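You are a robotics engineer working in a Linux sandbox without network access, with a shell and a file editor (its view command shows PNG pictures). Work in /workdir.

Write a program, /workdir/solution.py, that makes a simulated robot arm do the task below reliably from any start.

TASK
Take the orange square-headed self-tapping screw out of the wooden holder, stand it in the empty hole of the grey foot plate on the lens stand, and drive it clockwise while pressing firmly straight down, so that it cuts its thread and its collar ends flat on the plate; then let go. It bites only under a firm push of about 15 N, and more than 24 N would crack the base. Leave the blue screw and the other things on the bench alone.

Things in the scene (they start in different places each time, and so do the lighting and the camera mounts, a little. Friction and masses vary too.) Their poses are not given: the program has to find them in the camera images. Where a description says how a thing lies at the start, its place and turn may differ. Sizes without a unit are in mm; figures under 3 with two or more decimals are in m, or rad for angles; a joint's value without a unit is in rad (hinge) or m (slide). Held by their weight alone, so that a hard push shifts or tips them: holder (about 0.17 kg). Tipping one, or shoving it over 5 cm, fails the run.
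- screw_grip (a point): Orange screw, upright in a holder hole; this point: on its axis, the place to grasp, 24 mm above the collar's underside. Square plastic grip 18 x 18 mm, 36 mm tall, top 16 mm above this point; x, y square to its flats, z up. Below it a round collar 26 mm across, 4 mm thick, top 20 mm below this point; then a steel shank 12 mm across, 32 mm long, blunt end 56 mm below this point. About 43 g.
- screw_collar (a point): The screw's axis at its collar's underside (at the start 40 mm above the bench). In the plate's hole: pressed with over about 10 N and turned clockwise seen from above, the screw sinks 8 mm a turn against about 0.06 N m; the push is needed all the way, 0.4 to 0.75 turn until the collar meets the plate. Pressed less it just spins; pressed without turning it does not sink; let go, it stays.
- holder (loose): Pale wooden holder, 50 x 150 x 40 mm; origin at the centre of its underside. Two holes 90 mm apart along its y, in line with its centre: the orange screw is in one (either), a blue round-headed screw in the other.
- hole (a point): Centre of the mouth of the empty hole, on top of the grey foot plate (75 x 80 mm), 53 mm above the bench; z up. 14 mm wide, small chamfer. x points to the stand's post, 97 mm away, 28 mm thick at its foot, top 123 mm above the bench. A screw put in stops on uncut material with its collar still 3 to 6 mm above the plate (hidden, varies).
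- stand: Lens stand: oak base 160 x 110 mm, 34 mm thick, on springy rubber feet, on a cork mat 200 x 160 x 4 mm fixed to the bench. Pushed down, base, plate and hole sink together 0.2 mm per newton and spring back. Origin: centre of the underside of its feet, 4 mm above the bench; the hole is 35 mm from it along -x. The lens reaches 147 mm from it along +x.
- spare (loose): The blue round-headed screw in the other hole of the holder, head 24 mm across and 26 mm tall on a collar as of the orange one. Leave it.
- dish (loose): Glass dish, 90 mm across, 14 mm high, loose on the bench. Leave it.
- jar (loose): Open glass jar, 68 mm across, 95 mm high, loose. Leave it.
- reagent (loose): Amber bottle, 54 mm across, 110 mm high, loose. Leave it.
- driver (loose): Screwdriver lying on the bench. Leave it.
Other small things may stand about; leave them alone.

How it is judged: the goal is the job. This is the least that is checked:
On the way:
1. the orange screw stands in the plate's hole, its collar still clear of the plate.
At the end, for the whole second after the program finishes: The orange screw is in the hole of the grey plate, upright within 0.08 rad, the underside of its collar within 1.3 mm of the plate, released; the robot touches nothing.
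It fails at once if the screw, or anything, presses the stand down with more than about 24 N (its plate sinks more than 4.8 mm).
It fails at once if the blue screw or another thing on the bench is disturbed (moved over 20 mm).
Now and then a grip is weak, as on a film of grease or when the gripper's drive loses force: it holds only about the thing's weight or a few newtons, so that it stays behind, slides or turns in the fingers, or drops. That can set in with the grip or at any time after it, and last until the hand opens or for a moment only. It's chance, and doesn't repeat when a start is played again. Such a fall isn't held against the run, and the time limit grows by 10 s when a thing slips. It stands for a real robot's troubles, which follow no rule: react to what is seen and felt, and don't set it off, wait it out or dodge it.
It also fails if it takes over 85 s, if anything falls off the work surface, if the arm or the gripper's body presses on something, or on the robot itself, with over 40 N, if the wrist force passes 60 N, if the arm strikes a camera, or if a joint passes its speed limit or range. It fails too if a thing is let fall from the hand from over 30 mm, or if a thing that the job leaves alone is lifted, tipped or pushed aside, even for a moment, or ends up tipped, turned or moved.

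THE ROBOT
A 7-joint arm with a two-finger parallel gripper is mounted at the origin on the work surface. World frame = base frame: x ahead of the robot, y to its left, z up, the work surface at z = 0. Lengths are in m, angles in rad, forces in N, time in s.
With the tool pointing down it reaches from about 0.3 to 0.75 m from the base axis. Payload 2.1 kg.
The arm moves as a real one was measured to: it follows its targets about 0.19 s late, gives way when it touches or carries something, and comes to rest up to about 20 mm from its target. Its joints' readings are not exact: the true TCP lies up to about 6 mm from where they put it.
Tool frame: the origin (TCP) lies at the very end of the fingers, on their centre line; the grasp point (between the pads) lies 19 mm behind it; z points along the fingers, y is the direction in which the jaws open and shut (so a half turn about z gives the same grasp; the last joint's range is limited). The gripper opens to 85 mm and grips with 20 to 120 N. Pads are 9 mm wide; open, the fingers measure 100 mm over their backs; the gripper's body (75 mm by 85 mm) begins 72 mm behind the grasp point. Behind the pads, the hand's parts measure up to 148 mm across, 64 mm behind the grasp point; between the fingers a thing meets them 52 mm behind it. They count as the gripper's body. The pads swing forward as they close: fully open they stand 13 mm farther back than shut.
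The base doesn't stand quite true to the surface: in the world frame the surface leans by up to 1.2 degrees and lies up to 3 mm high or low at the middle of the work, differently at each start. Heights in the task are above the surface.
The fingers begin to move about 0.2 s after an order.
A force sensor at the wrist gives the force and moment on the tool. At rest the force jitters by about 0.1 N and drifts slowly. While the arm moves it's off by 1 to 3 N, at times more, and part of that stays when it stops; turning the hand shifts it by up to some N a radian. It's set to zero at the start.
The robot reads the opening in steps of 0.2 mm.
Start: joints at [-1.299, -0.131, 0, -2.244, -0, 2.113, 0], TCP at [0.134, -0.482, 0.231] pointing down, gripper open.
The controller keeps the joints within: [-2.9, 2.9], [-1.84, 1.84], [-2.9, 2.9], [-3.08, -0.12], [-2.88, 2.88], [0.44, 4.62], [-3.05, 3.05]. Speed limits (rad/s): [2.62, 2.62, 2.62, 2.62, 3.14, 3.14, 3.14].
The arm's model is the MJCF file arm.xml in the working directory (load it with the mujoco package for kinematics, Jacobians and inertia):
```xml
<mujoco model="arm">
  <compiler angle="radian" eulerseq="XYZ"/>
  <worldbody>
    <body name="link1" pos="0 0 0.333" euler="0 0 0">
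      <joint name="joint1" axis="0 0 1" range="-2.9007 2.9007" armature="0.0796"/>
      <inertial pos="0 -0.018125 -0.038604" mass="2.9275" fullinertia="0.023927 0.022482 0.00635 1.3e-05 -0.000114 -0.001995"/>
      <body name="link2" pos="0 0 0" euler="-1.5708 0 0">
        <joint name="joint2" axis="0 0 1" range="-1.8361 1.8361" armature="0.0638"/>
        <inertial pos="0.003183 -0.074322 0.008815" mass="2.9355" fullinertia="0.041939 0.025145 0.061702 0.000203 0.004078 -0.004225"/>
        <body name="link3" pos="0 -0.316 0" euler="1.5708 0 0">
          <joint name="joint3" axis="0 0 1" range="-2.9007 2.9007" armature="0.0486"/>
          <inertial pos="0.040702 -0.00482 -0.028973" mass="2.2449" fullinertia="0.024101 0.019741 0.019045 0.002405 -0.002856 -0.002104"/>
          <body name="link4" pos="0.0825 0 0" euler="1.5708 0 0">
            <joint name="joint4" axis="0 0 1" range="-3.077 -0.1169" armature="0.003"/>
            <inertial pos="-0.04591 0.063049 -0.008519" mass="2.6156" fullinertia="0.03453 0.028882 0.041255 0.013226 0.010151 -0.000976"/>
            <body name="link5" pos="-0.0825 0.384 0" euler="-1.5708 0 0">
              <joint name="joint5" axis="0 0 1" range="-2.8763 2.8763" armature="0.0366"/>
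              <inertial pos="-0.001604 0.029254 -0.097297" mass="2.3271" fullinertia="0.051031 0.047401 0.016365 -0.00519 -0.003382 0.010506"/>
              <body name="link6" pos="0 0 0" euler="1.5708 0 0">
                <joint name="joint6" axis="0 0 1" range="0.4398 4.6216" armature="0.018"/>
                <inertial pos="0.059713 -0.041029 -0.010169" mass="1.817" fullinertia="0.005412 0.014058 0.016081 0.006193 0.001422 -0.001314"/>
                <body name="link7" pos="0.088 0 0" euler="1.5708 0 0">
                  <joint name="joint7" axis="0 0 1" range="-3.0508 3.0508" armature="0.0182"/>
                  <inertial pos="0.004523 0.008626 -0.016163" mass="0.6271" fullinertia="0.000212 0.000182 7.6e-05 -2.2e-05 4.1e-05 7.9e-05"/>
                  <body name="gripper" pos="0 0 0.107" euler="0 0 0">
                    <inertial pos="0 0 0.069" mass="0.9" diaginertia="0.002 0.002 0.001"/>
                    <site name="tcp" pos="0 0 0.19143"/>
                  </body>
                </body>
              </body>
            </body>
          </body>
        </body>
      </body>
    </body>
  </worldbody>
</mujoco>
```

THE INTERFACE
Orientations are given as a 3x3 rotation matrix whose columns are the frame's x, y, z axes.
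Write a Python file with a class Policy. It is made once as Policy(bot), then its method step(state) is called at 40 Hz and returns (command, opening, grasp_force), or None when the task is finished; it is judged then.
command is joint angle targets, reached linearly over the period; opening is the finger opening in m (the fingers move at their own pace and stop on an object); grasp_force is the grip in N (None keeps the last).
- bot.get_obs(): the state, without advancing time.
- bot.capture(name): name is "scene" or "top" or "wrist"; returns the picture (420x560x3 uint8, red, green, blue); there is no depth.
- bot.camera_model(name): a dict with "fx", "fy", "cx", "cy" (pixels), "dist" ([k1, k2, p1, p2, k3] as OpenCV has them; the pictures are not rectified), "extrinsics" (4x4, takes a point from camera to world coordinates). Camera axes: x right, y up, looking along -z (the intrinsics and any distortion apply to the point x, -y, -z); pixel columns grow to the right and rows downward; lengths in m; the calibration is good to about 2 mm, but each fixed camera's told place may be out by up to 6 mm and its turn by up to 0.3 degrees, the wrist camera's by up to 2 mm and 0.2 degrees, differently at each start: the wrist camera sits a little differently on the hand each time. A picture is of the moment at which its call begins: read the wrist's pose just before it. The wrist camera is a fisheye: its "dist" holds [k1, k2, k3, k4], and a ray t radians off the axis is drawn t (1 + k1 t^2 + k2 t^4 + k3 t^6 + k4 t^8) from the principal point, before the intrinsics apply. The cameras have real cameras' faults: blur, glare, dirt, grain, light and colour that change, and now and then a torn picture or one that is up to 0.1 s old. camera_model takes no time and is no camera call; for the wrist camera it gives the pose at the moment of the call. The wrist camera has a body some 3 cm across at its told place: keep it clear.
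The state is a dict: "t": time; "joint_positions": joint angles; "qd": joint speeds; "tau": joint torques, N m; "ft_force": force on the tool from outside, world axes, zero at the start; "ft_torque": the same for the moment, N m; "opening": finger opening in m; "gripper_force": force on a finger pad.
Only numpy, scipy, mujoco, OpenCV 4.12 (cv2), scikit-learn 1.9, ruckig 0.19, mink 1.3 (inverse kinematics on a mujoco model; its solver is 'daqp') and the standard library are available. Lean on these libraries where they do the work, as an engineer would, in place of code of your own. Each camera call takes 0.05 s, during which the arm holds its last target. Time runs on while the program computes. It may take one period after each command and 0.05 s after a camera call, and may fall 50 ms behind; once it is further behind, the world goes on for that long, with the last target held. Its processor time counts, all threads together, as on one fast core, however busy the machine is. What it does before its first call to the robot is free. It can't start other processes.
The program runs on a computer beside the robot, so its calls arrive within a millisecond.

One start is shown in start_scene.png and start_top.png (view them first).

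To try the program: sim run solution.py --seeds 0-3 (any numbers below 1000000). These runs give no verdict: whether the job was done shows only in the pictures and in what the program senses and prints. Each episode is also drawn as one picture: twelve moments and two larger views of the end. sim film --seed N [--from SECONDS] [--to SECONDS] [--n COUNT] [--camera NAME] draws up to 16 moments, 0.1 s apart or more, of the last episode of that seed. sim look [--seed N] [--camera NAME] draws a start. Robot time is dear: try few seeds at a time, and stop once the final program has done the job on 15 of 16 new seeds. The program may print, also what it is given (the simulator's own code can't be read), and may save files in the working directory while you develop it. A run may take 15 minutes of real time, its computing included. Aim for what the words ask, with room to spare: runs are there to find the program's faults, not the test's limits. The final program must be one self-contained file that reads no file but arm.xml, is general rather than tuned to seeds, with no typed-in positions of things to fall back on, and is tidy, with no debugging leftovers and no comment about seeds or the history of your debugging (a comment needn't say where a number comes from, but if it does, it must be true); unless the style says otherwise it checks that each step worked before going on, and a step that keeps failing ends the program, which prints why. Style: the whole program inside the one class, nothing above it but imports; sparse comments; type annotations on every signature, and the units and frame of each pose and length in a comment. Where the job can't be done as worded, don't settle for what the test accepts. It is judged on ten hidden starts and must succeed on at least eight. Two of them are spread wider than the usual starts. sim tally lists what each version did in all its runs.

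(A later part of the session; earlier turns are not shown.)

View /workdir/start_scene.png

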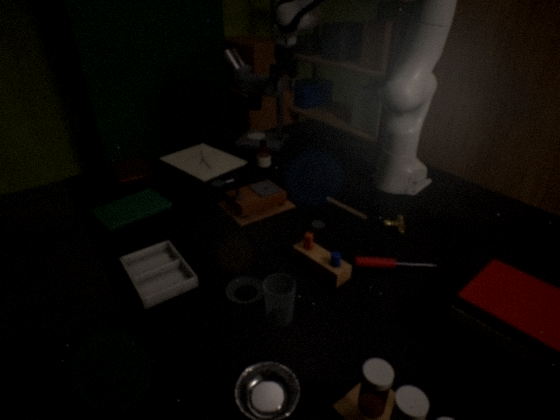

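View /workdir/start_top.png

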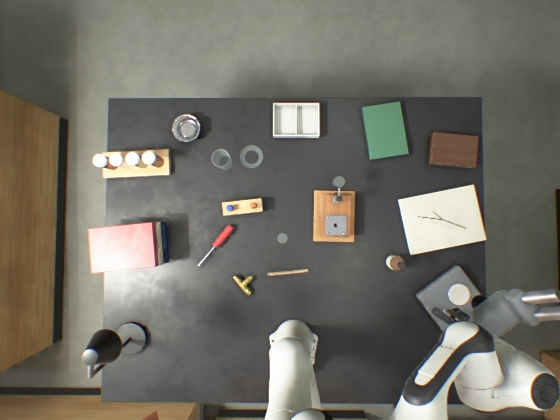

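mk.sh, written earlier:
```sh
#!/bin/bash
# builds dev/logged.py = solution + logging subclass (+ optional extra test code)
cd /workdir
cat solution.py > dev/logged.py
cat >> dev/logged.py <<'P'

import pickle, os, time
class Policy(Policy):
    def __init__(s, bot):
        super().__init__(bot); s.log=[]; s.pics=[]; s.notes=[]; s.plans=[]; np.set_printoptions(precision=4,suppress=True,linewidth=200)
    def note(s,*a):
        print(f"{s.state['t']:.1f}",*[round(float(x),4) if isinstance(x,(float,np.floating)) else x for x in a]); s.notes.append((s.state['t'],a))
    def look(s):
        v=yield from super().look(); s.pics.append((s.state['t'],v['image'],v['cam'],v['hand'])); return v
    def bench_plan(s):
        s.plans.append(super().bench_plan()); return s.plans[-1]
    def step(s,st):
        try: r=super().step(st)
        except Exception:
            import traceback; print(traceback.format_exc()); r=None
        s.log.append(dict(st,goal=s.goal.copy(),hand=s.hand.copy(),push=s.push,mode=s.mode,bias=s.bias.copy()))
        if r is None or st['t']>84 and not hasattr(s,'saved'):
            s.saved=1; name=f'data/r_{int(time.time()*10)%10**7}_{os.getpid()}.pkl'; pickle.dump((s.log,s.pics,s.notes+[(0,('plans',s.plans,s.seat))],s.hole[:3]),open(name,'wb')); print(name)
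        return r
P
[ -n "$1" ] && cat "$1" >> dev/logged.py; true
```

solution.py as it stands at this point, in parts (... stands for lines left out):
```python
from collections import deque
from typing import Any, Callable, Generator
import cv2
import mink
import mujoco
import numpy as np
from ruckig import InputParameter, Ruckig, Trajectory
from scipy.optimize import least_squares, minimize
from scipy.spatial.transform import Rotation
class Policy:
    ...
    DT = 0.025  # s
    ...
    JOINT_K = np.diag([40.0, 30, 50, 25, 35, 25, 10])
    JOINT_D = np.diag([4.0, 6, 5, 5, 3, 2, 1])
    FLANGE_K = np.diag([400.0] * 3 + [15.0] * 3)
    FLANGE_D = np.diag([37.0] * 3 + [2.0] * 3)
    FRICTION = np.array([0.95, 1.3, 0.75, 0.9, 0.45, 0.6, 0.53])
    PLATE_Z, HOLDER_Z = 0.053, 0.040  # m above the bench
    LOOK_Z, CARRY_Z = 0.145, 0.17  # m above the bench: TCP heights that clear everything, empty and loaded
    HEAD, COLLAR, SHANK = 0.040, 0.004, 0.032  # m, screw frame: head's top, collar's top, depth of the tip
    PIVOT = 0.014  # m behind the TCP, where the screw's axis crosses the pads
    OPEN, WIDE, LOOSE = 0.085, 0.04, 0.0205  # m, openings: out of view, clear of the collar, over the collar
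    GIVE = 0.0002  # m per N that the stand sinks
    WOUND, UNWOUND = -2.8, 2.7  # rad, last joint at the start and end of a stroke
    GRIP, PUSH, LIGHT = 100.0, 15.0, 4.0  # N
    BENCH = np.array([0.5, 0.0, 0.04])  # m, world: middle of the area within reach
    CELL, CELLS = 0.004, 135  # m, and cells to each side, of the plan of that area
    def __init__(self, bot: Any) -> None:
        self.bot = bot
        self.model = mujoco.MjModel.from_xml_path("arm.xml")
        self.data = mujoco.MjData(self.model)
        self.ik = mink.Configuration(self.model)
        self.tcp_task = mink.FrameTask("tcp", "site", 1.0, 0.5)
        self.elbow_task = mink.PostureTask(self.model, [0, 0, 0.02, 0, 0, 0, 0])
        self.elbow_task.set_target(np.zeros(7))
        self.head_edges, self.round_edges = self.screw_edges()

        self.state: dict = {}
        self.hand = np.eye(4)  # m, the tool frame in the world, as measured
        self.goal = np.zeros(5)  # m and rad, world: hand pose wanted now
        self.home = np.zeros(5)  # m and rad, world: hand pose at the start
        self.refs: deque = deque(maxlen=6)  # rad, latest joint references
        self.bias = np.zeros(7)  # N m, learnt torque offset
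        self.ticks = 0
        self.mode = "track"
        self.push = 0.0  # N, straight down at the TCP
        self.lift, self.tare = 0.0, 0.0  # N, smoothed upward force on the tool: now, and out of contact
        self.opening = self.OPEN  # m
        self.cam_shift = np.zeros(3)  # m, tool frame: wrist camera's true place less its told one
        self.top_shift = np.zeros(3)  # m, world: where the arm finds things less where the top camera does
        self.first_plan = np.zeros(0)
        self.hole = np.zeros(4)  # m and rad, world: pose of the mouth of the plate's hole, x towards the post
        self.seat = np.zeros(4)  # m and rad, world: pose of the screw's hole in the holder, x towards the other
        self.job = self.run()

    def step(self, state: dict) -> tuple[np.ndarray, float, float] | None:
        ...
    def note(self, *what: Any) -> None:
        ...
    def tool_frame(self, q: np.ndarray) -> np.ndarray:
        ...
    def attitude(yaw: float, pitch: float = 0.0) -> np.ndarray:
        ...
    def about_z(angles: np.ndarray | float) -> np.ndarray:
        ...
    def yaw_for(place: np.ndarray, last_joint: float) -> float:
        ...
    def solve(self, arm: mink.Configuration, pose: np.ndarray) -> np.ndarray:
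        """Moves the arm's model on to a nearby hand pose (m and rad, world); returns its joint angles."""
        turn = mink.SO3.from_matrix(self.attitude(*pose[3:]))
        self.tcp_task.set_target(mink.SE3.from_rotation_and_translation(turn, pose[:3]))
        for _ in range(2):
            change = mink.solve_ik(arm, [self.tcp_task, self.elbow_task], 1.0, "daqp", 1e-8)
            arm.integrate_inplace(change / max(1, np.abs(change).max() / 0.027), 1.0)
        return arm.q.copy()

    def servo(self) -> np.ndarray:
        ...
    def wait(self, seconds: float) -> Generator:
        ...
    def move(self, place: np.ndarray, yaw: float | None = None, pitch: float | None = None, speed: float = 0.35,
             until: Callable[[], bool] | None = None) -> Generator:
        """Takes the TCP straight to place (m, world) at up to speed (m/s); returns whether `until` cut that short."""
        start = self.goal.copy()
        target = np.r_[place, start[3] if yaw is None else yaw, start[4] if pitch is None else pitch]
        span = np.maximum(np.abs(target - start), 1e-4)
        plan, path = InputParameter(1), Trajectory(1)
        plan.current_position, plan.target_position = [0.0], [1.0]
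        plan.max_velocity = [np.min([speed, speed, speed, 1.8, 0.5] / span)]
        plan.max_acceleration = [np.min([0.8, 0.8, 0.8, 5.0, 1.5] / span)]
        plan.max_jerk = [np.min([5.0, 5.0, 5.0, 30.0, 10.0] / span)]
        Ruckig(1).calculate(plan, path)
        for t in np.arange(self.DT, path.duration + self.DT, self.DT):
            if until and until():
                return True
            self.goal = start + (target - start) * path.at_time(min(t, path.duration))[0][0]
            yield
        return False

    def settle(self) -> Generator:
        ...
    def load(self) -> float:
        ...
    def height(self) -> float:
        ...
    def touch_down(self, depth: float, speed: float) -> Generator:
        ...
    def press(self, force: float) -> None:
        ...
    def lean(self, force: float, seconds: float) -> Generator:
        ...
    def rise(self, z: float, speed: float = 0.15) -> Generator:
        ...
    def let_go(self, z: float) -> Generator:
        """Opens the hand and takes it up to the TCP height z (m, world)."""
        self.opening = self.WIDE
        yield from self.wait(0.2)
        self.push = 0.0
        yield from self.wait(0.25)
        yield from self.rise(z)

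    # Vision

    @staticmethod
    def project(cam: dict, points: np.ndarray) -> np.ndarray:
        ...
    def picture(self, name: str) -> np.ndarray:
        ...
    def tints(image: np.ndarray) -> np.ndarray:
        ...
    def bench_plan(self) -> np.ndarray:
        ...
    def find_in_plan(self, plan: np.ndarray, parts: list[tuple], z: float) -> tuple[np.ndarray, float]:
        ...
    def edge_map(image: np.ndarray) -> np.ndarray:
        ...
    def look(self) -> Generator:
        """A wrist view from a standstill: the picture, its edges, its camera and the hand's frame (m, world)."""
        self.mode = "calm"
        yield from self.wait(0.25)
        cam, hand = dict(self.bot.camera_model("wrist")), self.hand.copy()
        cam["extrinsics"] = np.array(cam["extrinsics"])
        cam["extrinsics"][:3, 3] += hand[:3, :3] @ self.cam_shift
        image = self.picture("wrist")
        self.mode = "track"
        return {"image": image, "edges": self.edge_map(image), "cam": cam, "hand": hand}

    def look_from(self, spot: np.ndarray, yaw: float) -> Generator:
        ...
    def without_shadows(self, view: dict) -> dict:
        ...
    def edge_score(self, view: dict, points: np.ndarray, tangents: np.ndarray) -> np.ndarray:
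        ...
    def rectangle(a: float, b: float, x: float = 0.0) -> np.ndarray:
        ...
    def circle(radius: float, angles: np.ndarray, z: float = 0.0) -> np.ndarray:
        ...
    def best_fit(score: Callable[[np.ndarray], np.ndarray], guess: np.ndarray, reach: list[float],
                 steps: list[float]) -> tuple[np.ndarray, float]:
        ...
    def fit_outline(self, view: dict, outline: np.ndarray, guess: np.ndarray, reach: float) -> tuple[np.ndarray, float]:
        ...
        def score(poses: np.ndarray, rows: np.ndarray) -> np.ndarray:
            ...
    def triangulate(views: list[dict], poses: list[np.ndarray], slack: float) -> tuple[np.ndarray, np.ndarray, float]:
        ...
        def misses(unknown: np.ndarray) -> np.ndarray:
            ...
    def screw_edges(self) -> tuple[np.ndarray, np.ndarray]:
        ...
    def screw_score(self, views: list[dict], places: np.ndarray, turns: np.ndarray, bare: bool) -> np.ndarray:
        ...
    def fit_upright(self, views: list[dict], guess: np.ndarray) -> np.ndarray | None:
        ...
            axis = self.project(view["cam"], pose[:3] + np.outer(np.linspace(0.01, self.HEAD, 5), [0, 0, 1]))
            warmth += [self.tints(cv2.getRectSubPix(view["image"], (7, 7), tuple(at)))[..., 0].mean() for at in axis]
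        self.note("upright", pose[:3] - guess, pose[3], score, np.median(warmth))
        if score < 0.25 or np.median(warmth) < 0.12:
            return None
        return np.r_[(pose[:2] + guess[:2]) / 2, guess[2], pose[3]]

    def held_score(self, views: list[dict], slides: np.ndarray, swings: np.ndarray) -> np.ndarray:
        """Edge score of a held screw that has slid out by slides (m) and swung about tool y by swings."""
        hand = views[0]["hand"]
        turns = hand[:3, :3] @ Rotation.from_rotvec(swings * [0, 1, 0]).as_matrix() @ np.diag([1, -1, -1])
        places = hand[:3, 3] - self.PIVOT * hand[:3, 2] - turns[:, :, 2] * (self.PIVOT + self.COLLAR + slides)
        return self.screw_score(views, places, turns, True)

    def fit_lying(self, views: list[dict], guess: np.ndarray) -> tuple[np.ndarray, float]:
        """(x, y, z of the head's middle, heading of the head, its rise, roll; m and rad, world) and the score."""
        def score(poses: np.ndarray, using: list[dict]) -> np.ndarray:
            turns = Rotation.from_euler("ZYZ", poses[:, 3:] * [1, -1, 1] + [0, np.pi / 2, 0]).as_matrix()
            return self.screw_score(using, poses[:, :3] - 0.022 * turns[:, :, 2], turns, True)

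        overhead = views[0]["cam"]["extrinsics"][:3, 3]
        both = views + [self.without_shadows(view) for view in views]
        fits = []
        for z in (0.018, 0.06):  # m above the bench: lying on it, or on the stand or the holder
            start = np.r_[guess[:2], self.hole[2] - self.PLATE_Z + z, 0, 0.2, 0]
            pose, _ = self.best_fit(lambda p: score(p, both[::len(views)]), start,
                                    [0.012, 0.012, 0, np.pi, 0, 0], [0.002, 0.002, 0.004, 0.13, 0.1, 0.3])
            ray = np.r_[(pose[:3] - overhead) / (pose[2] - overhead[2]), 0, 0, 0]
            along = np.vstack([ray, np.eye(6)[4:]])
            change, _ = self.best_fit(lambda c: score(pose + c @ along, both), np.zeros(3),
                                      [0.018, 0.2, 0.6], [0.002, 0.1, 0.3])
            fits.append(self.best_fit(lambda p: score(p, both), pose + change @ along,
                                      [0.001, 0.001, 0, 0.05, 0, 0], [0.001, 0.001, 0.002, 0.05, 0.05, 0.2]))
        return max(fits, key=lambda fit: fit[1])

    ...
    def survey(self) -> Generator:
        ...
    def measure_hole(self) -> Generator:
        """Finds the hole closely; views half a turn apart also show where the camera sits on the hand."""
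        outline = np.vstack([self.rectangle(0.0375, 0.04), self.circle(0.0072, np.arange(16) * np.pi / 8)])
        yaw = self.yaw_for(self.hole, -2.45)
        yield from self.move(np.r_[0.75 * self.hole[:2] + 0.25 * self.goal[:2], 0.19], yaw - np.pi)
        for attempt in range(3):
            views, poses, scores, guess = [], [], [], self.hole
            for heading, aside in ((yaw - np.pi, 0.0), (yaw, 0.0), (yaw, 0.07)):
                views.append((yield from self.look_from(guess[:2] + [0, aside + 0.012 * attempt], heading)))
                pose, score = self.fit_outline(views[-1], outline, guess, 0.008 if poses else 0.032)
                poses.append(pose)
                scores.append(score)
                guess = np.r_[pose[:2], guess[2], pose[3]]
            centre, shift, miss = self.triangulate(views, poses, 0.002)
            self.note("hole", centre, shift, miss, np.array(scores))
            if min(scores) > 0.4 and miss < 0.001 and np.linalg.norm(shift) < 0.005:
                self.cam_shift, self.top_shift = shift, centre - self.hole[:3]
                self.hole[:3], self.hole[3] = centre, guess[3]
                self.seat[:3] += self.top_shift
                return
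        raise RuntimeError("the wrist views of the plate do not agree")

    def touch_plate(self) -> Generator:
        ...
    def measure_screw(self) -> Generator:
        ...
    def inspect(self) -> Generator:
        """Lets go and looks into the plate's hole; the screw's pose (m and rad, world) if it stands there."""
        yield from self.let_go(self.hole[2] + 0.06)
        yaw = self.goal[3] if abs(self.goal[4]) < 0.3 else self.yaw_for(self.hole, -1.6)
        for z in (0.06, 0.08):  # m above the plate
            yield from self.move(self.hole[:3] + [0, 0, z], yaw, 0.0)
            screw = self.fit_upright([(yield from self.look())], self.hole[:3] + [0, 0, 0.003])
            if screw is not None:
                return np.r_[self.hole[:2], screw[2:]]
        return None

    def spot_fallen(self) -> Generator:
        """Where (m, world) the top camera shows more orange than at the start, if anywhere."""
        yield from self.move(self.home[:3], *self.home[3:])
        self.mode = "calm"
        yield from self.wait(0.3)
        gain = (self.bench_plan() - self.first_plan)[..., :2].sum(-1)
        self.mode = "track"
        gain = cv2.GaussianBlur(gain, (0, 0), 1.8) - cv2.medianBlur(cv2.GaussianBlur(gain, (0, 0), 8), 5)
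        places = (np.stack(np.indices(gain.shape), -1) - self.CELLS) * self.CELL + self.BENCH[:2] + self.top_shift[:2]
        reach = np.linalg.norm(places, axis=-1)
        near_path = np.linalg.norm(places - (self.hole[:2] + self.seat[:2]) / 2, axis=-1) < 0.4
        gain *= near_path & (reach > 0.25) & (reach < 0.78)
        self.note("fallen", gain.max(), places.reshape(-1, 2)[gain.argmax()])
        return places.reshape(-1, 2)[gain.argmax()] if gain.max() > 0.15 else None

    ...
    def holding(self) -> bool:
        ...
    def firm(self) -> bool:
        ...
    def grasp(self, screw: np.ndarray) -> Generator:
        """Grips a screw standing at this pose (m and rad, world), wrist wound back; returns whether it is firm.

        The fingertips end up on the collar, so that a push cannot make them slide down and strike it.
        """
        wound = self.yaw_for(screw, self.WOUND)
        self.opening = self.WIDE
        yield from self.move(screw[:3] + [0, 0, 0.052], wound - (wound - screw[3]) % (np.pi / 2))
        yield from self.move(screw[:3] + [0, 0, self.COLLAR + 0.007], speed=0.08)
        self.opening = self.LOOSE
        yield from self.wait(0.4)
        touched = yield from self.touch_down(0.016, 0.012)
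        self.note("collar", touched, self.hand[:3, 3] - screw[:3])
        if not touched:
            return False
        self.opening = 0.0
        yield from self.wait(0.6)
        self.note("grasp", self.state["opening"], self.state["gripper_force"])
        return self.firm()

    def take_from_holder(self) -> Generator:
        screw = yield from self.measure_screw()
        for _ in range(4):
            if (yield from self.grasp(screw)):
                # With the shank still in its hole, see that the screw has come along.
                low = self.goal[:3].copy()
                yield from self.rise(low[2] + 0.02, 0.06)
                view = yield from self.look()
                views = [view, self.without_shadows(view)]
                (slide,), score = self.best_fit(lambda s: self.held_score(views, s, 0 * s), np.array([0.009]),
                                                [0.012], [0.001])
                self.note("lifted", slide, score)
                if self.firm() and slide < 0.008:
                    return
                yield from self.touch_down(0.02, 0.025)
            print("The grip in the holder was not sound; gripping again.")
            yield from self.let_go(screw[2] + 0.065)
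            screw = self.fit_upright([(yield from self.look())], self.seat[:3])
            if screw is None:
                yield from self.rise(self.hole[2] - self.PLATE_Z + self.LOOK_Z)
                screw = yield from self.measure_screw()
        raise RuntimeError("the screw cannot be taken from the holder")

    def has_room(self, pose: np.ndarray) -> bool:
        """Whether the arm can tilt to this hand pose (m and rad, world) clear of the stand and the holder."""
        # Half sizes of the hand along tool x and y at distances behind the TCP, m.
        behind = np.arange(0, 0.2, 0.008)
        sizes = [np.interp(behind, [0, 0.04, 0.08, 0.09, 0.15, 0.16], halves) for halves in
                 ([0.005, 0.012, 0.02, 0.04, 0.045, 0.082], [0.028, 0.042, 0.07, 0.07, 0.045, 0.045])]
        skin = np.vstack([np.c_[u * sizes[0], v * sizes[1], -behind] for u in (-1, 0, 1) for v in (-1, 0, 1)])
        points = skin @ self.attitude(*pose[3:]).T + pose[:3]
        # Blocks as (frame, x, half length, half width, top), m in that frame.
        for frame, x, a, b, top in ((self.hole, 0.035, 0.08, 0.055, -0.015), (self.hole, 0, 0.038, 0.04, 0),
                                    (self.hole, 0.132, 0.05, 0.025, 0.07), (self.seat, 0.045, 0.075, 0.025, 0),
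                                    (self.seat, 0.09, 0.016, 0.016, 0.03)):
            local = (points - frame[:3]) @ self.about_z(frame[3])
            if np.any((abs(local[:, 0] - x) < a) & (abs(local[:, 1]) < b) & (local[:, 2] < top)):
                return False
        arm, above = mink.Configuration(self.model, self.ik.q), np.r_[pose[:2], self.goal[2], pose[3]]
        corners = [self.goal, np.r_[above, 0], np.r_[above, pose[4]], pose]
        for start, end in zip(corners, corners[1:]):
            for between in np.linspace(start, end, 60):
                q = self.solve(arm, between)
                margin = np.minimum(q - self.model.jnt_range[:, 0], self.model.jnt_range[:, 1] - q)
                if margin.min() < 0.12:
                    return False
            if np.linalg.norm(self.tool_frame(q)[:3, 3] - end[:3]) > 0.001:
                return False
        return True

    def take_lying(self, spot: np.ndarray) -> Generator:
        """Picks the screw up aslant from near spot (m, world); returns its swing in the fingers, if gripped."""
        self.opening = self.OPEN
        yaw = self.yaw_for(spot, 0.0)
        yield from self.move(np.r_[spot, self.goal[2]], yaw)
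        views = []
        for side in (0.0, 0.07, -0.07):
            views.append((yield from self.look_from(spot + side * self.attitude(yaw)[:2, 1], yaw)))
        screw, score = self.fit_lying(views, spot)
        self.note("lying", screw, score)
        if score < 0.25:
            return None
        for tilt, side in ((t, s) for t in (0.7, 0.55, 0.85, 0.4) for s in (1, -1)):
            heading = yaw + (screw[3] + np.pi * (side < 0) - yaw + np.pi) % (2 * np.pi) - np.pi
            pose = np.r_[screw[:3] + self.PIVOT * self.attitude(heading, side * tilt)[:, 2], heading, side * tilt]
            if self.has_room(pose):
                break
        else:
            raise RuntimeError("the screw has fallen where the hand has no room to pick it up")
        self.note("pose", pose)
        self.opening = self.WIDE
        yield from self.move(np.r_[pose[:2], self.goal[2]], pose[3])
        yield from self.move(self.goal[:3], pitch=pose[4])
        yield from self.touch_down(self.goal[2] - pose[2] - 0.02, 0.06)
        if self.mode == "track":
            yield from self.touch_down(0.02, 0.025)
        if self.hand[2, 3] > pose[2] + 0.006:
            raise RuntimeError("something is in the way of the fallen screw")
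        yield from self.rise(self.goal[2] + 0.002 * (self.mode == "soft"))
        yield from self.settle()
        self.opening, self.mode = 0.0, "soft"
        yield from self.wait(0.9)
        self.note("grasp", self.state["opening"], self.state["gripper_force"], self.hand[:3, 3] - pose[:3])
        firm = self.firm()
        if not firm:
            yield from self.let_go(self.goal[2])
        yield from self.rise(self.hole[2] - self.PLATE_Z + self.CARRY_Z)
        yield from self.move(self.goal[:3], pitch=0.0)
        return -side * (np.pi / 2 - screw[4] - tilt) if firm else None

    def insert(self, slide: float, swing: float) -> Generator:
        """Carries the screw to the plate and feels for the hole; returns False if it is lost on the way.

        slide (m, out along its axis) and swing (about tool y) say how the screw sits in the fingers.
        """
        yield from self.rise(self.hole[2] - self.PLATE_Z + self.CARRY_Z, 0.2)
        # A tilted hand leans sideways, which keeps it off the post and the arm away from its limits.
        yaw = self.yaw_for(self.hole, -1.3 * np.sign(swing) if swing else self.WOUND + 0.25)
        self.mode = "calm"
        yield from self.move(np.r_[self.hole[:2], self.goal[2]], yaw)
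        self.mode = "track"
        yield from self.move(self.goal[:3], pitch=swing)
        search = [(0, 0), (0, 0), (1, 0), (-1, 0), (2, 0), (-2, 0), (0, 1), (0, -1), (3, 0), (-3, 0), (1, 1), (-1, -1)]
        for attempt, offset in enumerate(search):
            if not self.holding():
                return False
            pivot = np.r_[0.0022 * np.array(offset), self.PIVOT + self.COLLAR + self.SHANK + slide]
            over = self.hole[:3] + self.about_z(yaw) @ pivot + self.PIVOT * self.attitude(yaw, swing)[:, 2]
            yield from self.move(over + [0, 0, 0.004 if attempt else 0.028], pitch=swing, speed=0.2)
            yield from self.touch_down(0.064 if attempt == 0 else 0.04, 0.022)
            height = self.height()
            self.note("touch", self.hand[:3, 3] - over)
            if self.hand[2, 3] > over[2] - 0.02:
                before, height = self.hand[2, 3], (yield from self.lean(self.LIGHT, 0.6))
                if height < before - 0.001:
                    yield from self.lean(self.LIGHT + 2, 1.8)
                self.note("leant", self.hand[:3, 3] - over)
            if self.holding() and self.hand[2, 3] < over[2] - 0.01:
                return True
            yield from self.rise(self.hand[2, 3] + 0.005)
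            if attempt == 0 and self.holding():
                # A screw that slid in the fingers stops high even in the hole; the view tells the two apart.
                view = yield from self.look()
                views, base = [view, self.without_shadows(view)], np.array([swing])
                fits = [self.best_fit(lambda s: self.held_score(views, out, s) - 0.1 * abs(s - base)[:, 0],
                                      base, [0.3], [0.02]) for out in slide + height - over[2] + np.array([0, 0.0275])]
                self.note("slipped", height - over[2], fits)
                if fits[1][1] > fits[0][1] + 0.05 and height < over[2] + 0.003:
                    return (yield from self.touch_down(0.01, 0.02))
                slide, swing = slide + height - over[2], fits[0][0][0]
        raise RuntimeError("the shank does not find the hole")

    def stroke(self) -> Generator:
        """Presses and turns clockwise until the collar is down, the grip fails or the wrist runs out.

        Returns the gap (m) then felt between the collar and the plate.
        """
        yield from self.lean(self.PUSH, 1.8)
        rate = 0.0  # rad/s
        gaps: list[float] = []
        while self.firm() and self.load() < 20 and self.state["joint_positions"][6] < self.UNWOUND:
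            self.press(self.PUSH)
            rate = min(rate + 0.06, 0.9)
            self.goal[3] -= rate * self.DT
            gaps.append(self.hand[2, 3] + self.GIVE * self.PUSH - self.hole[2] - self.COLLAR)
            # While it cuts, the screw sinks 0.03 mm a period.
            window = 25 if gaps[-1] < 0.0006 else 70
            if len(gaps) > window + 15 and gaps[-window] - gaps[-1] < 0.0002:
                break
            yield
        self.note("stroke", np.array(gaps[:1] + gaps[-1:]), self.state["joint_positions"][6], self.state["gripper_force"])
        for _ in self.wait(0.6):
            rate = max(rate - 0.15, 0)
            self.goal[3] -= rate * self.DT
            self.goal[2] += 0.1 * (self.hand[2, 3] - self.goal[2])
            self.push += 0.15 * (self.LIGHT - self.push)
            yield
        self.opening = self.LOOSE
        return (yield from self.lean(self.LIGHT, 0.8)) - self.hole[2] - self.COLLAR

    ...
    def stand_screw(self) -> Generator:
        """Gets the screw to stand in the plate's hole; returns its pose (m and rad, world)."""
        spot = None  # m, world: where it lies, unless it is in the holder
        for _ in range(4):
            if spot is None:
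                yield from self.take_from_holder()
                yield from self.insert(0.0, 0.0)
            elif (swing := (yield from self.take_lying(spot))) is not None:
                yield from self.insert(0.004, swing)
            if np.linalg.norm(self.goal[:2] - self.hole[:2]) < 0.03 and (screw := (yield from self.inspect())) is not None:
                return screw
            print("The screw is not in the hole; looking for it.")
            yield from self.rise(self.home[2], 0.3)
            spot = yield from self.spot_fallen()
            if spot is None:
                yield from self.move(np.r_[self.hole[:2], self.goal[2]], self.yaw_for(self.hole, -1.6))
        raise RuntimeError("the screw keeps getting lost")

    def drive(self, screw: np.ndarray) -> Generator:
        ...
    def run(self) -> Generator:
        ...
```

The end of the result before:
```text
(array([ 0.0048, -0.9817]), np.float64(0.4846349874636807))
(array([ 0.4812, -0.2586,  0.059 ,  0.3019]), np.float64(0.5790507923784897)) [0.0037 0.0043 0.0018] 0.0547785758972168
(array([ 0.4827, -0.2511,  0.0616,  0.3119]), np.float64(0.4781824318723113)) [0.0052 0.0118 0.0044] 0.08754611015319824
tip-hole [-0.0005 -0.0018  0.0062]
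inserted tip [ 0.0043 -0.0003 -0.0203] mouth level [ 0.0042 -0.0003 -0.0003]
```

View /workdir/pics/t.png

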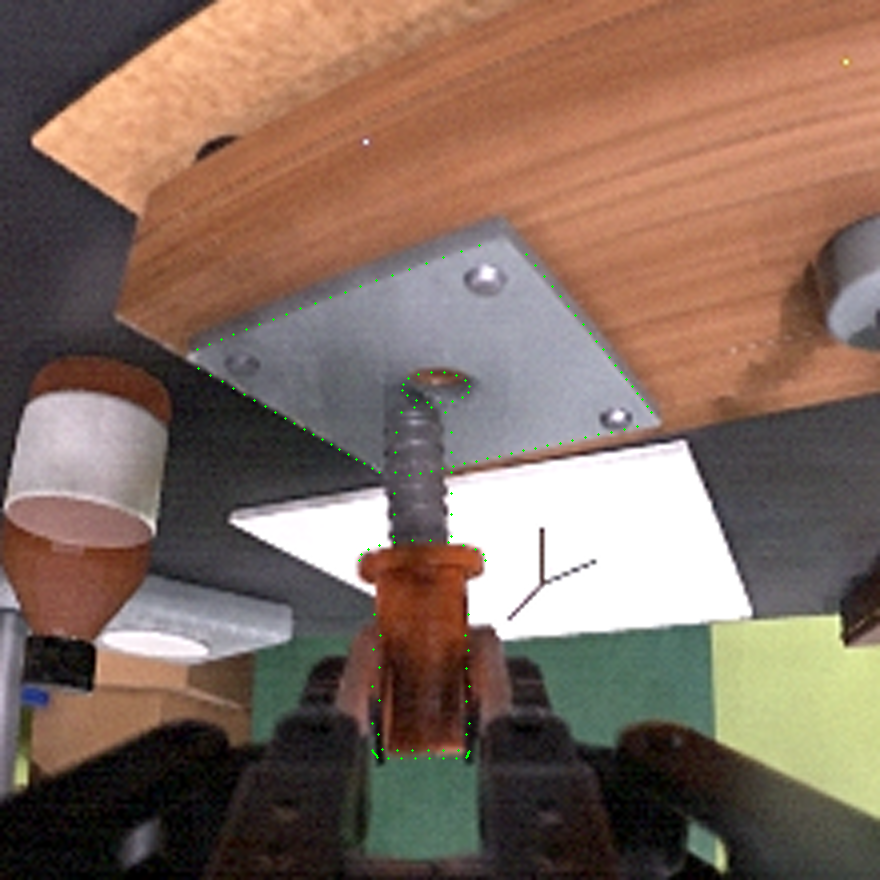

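```bash
cd /workdir; python - <<'E'
s=open('solution.py').read()
def rep(a,b):
    global s
    assert a in s,a
    s=s.replace(a,b)
def between(a,b,new):
    global s
    i=s.index(a); j=s.index(b,i) if b else len(s); s=s[:i]+new+s[j:]
rep('''            change = mink.solve_ik(arm, [self.tcp_task, self.elbow_task], 1.0, "daqp", 1e-8)
            arm.integrate_inplace(change / max(1, np.abs(change).max() / 0.027), 1.0)
        return arm.q.copy()
''','''            arm.integrate_inplace(mink.solve_ik(arm, [self.tcp_task, self.elbow_task], 1.0, "daqp", 1e-8), 1.0)
        return arm.q.copy()

    def joint_path(self, corners: list[np.ndarray]) -> np.ndarray:
        """Joint angles from the goal on through these hand poses (m and rad, world), in 25 steps to each."""
        arm, corners = mink.Configuration(self.model, self.ik.q), [self.goal] + corners
        return np.array([self.solve(arm, pose) for ends in zip(corners, corners[1:]) for pose in np.linspace(*ends, 26)])
''')
rep('''        plan.max_velocity = [np.min([speed, speed, speed, 1.8, 0.5] / span)]
        plan.max_acceleration = [np.min([0.8, 0.8, 0.8, 5.0, 1.5] / span)]
        plan.max_jerk = [np.min([5.0, 5.0, 5.0, 30.0, 10.0] / span)]
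''','''        # Limits for travel, the two turns and the seven joints.
        plan.max_velocity = [np.min(np.r_[speed, 2.0, 0.8, [1.4] * 4, [2.0] * 3] / span)]
        plan.max_acceleration = [np.min(np.r_[0.9, 5.0, 2.0, [3.5] * 4, [5.0] * 3] / span)]
        plan.max_jerk = [np.min(np.r_[5.5, 30.0, 12.0, [30.0] * 7] / span)]
''')
rep('''        span = np.maximum(np.abs(target - start), 1e-4)
''','''        joints = 25 * np.abs(np.diff(self.joint_path([target]), axis=0)).max(0)
        span = np.maximum(np.r_[np.linalg.norm((target - start)[:3]), np.abs(target - start)[3:], joints], 1e-4)
''')
rep('''        yield from self.wait(0.25)
        cam, hand''','''        yield from self.wait(0.25)
        for _ in self.wait(1.0):
            if np.abs(self.state["qd"]).max() < 0.02:
                break
            yield
        cam, hand''')
rep("self.screw_edges()\n","self.screw_edges()\n        self.plate_edges = np.vstack([self.rectangle(0.0375, 0.04), self.circle(0.0072, np.arange(16) * np.pi / 8)])\n")
rep('''        outline = np.vstack([self.rectangle(0.0375, 0.04), self.circle(0.0072, np.arange(16) * np.pi / 8)])
''','')
rep("self.fit_outline(views[-1], outline, guess, 0.008","self.fit_outline(views[-1], self.plate_edges, guess, 0.008")
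between("    def held_score","    def fit_lying",'''    def fit_held(self, view: dict, guess: np.ndarray, reach: list[float]) -> np.ndarray:
        """How the screw sits in the fingers, within reach of the guess: (m slid out along its axis, swing about tool y)."""
        def score(holds: np.ndarray) -> np.ndarray:
            holds = np.where(reach, holds, guess)
            turns = hand[:3, :3] @ Rotation.from_rotvec(holds[:, 1:] * [0, 1, 0]).as_matrix() @ np.diag([1, -1, -1])
            places = hand[:3, 3] - self.PIVOT * hand[:3, 2] - turns[:, :, 2] * (self.PIVOT + self.COLLAR + holds[:, :1])
            return self.screw_score(views, places, turns, True) - 0.1 * abs(holds[:, 1] - guess[1])

        hand, views = view["hand"], [view, self.without_shadows(view)]
        hold = np.where(reach, self.best_fit(score, guess, reach, [0.001, 0.02])[0], guess)
        self.note("held", hold)
        return hold

''')
rep('''        yield from self.wait(0.4)
        touched = yield from self.touch_down(0.016, 0.012)
''','''        yield from self.wait(0.4)
        if self.state["gripper_force"] > 5:
            return False
        touched = yield from self.touch_down(0.016, 0.012)
''')
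between("                low = self.goal[:3].copy()","                if self.firm() and slide",'''                yield from self.rise(self.goal[2] + 0.02, 0.06)
                slide, _ = self.fit_held((yield from self.look()), np.array([0.009, 0]), [0.012, 0])
''')
between("        arm, above = mink","    def take_lying",'''        path = self.joint_path([np.r_[pose[:2], self.goal[2], pose[3], 0], np.r_[pose[:2], self.goal[2], pose[3:]], pose])
        margin = np.minimum(path - self.model.jnt_range[:, 0], self.model.jnt_range[:, 1] - path)
        miss = np.linalg.norm(self.tool_frame(path[-1])[:3, 3] - pose[:3])
        return margin.min() > 0.12 and miss < 0.001 and np.abs(np.diff(path, axis=0)).max() < 0.25

''')
between("    def take_lying","    def stroke",'''    def take_lying(self, spot: np.ndarray) -> Generator:
        """Picks the screw up aslant from near spot (m, world); returns its swing in the fingers, if gripped."""
        self.opening = self.OPEN
        yaw = self.yaw_for(spot, 0.0)
        aside = 0.07 * self.attitude(yaw)[:2, 1]
        yield from self.move(np.r_[0.75 * spot + 0.25 * self.goal[:2], 0.19], yaw)
        views = [(yield from self.look_from(spot, yaw)), (yield from self.look_from(spot + aside, yaw))]
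        screw, score = self.fit_lying(views, spot)
        self.note("lying", screw, score)
        if score < 0.3:
            return None
        for tilt, side in ((t, s) for s in (1, -1) for t in (0.8, 0.65, 0.5)):
            heading = yaw + (screw[3] + np.pi * (side < 0) - yaw + np.pi) % (2 * np.pi) - np.pi
            pose = np.r_[screw[:3] + self.PIVOT * self.attitude(heading, side * tilt)[:, 2], heading, side * tilt]
            if self.has_room(pose):
                break
        else:
            raise RuntimeError("the screw has fallen where the hand has no room to pick it up")
        self.note("pose", pose)
        self.opening = self.WIDE
        yield from self.move(np.r_[pose[:2], self.goal[2]], pose[3])
        yield from self.move(self.goal[:3], pitch=pose[4])
        yield from self.wait(0.2)
        self.tare = self.lift
        blocked = yield from self.move(pose[:3] + [0, 0, 0.015], speed=0.1, until=lambda: abs(self.load()) > 5)
        if blocked or ((yield from self.touch_down(0.015, 0.025)) and self.hand[2, 3] > pose[2] + 0.005):
            yield from self.rise(self.goal[2] + 0.05)
            raise RuntimeError("something is in the way of the fallen screw")
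        yield from self.rise(self.goal[2] + 0.002 * (self.mode == "soft"))
        yield from self.wait(0.2)
        self.opening, self.mode = 0.0, "soft"
        yield from self.wait(0.8)
        self.note("grasp", self.state["opening"], self.state["gripper_force"], self.hand[:3, 3] - pose[:3])
        firm = self.firm()
        if not firm:
            yield from self.let_go(self.goal[2])
        yield from self.rise(self.hole[2] - self.PLATE_Z + self.CARRY_Z, 0.25)
        yield from self.move(self.goal[:3], pitch=0.0)
        return -side * (np.pi / 2 - screw[4] - tilt) if firm else None

    def standing_pose(self, tip: np.ndarray, yaw: float, hold: np.ndarray) -> np.ndarray:
        """Hand pose (m and rad, world) that has a screw so held upright with its tip at tip (m, world)."""
        pivot = tip + [0, 0, self.PIVOT + self.COLLAR + self.SHANK + hold[0]]
        return np.r_[pivot + self.PIVOT * self.attitude(yaw, hold[1])[:, 2], yaw, hold[1]]

    def carry(self, hold: np.ndarray) -> Generator:
        """Brings the screw (held as fit_held says) upright over the hole, unless it is lost on the way."""
        yield from self.rise(self.hole[2] - self.PLATE_Z + self.CARRY_Z, 0.2)
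        yaw = self.yaw_for(self.hole, self.WOUND + 0.25)
        if hold[1]:
            for lean in (1.7, 2.0, 1.4, 2.4, 3.0):  # rad from the post
                yaw = self.hole[3] + lean - np.pi * (hold[1] < 0)
                if self.has_room(self.standing_pose(self.hole[:3] - [0, 0, 0.028], yaw, hold)):
                    break
            else:
                raise RuntimeError("the tilted hand has no room over the plate")
        pose = self.standing_pose(self.hole[:3] + [0, 0, 0.03], yaw, hold)
        self.mode = "calm"
        yield from self.move(np.r_[pose[:2], self.goal[2]], yaw, speed=0.4)
        self.mode = "track"
        if self.holding():
            yield from self.move(self.goal[:3], pitch=pose[4])
            yield from self.move(pose[:3], speed=0.2)

    def insert(self, hold: np.ndarray) -> Generator:
        """Feels for the hole with the screw (held as fit_held says) until it is in, or lost."""
        yield from self.carry(hold)
        if not self.holding():
            return
        view, mouth, yaw, aslant = (yield from self.look()), self.hole[:3], self.goal[3], bool(hold[1])
        if aslant:
            # The joints' errors change with the tilt, so the hole is moved onto the new line of sight.
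            hold = self.fit_held(view, hold, [0.008, 0.2])
            seen = self.fit_outline(view, self.plate_edges, self.hole, 0.008)[0][:3]
            ray = seen - view["cam"]["extrinsics"][:3, 3]
            mouth = seen + ray * ((mouth - seen) @ ray) / (ray @ ray)
            self.note("mouth", mouth - self.hole[:3])
        else:
            hold = self.fit_held(view, np.array([0.012, 0]), [0.014, 0])
        search = [(0, 0), (1, 0), (-1, 0), (2, 0), (-2, 0), (0, 1), (0, -1), (3, 0), (-3, 0), (1, 1), (-1, -1)]
        for attempt, offset in enumerate([(0, 0)] * (not aslant) + search):
            over = self.standing_pose(mouth + self.about_z(yaw)[:, :2] @ offset * 0.0022, yaw, hold)
            yield from self.move(over[:3] + [0, 0, 0.005 if attempt else 0.009], pitch=over[4], speed=0.1)
            yield from self.touch_down(0.046, 0.022)
            height = self.height()
            self.note("touch", self.hand[:3, 3] - over[:3])
            if height > over[2] - 0.02:
                # On the plate or on the chamfer, from where a light push lets it slip in.
                before, height = height, (yield from self.lean(self.LIGHT, 0.6))
                if height < before - 0.001:
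                    height = yield from self.lean(self.LIGHT + 2, 1.8)
                self.note("leant", self.hand[:3, 3] - over[:3])
            if not self.holding() or height < over[2] - 0.012:
                return
            yield from self.rise(self.hand[2, 3] + 0.005)
            if attempt == 0 and not aslant:
                hold = self.fit_held((yield from self.look()), hold + [height - over[2], 0], [0, 0.3])
        raise RuntimeError("the shank does not find the hole")

''')
rep("self.insert(0.0, 0.0)","self.insert(np.zeros(2))"); rep("self.insert(0.004, swing)","self.insert(np.array([0.004, swing]))")
between('''        yaw = self.goal[3] if abs(self.goal[4])''','''            screw = self.fit_upright([(yield from self.look())], self.hole''','''        yaw = self.goal[3]
        if abs(self.goal[4]) > 0.3:
            yield from self.move(self.hole[:3] + [0, 0, 0.09], pitch=0.0)
            yaw = self.yaw_for(self.hole, -1.6)
        for z in (0.06, 0.08):  # m above the plate
            yield from self.move(self.hole[:3] + [0, 0, z], yaw, 0.0)
''')
rep('''        yield from self.move(self.home[:3], *self.home[3:])
''','''        yield from self.move(self.home[:3], *self.home[3:], speed=0.5)
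''')
open('solution.py','w').write(s)
E
cat > dev/drop.py <<'E'

class Policy(Policy):
    """Test only: puts the screw down leaning over on the bench part-way through the first carry."""
    def carry(s, hold):
        if not hasattr(s,'dropped'):
            s.dropped=1
            yield from s.rise(s.hole[2]-s.PLATE_Z+0.14,0.3)
            rng=np.random.default_rng(int(s.hole[0]*1e3)); a=rng.uniform(-2.5,2.5)
            at=(s.seat[:2]+0.045*s.about_z(s.seat[3])[:2,0]+s.hole[:2])/2; at[0]=min(at[0],0.47); at[1]+=0.02
            yield from s.move(np.r_[at,s.goal[2]],s.yaw_for(at,a),0.3)
            yield from s.move(np.r_[at,s.hole[2]-s.PLATE_Z+0.058])
            s.opening=0.085; yield from s.wait(0.5); s.note('dropped',at)
            yield from s.rise(0.17,0.3); yield from s.move(s.goal[:3],pitch=0.)
            return
        yield from super().carry(hold)
E
dev/mk.sh dev/drop.py; mv data/r_* old; sim run dev/logged.py --seeds 16-18
```

```text
seed 16: ran (39.67 s, 2.19 s of it while the program computed)
  peaks (forces smoothed over 0.04 s; joint_speed as a share of its limit): {'wrist_N': 6.43, 'joint_speed': 0.65}
  printed:
    0.0 survey [ 0.5726 -0.1306  0.053  -0.1309] 0.8695 [0.5389 0.0504 0.04   1.4399] 0.8692
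    8.6 hole [ 0.5776 -0.1291  0.0589] [-0.0016 -0.0006  0.    ] 0.0003 [0.7699 0.7755 0.756 ]
    12.8 datum 0.0006
    17.1 seat [0.5474 0.0535 0.0477] 0.0004
    19.1 upright [-0.0007  0.0004 -0.0019] 0.0753 0.5364 0.6471
    22.1 collar True [0.0006 0.0001 0.001 ]
    22.7 grasp 0.0152 100.7013
    23.5 held [-0.0022  0.    ]
    27.7 dropped [0.47   0.0045]
    The screw is not in the hole; looking for it.
    32.5 fallen 0.8585 [ 0.4971 -0.0505]
    37.2 lying [ 0.5025 -0.0552  0.0211 -1.3265  0.0524 -0.0375] 0.6536
    Stopped: the screw has fallen where the hand has no room to pick it up.
    data/r_2155747_19583.pkl
seed 17: ran (44.82 s, 2.12 s of it while the program computed)
  peaks (forces smoothed over 0.04 s; joint_speed as a share of its limit): {'wrist_N': 6.84, 'joint_speed': 0.65}
  printed:
    0.0 survey [ 0.4281 -0.2165  0.053  -0.1309] 0.8677 [0.5167 0.1182 0.04   1.7017] 0.8903
    8.1 hole [ 0.4374 -0.2325  0.0521] [ 0.0007 -0.0004  0.    ] 0.0001 [0.7679 0.7733 0.7664]
    12.4 datum 0.0
    17.0 seat [0.5311 0.1086 0.047 ] 0.0004
    18.9 upright [-0.0003 -0.0006 -0.0003] 0.3641 0.5289 1.1364
    22.2 collar True [0.0008 0.0002 0.0018]
    22.8 grasp 0.0179 6.8827
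    The grip in the holder was not sound; gripping again.
    24.3 upright [ 0.003   0.001  -0.0028] -0.84 0.3186 1.0126
    27.7 collar True [0.0008 0.0002 0.0018]
    28.3 grasp 0.0157 94.5575
    29.1 held [0.0035 0.    ]
    32.6 dropped [ 0.47   -0.0198]
    The screw is not in the hole; looking for it.
    37.4 fallen 0.8699 [0.4973 0.036 ]
    42.3 lying [ 0.5009  0.048   0.0172  1.072   0.1127 -0.0009] 0.6472
    Stopped: the screw has fallen where the hand has no room to pick it up.
    data/r_2155786_19585.pkl
seed 18: ran (74.03 s, 2.27 s of it while the program computed)
  peaks (forces smoothed over 0.04 s; joint_speed as a share of its limit): {'wrist_N': 16.81, 'joint_speed': 0.65}
  printed:
    0.0 survey [ 0.3998 -0.1923  0.053  -0.3927] 0.8642 [0.4644 0.1893 0.04   1.4399] 0.7234
    8.1 hole [ 0.3993 -0.2016  0.0545] [-0.0017 -0.0001  0.    ] 0.0004 [0.613  0.6304 0.6349]
    12.5 datum -0.0001
    17.2 seat [0.4689 0.1836 0.0464] 0.0002
    19.2 upright [-0.0007  0.0001 -0.0022] 0.1448 0.4531 0.9636
    22.6 collar True [0.0005 0.0002 0.0015]
    23.2 grasp 0.0152 99.8687
    24.0 held [-0.0004  0.    ]
    28.2 dropped [0.4362 0.0334]
    The screw is not in the hole; looking for it.
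    33.0 fallen 0.5507 [ 0.4715 -0.0293]
    37.7 lying [ 0.484  -0.0291  0.0157 -0.8057 -0.0173  0.1961] 0.6198
    37.7 pose [ 0.477  -0.0218  0.0059 -0.8057  0.8   ]
    45.7 grasp 0.0137 99.7708 [-0.0002  0.0002  0.0001]
    52.1 held [ 0.0043 -0.8114]
    52.1 mouth [ 0.0036  0.0011 -0.0021]
    55.4 touch [ 0.0002  0.001  -0.0262]
    60.4 upright [-0.0013  0.003  -0.0032] -0.2872 0.5079 0.9077
    63.4 collar True [ 0.0006 -0.0005  0.0033]
    64.0 grasp 0.0152 98.7787
    69.5 stroke [ 0.0028 -0.0003] 1.2863 100.5123
    72.4 upright [-0.0003  0.0005 -0.004 ] -0.4143 0.5582 0.9432
    Done: the collar is felt -0.1 mm above the plate.
    data/r_2156032_19584.pkl
seed 16 drawn, picture: /workdir/pics/film_27_16.png
seed 17 drawn, picture: /workdir/pics/film_27_17.png
seed 18 drawn, picture: /workdir/pics/film_27_18.png
3 run
```

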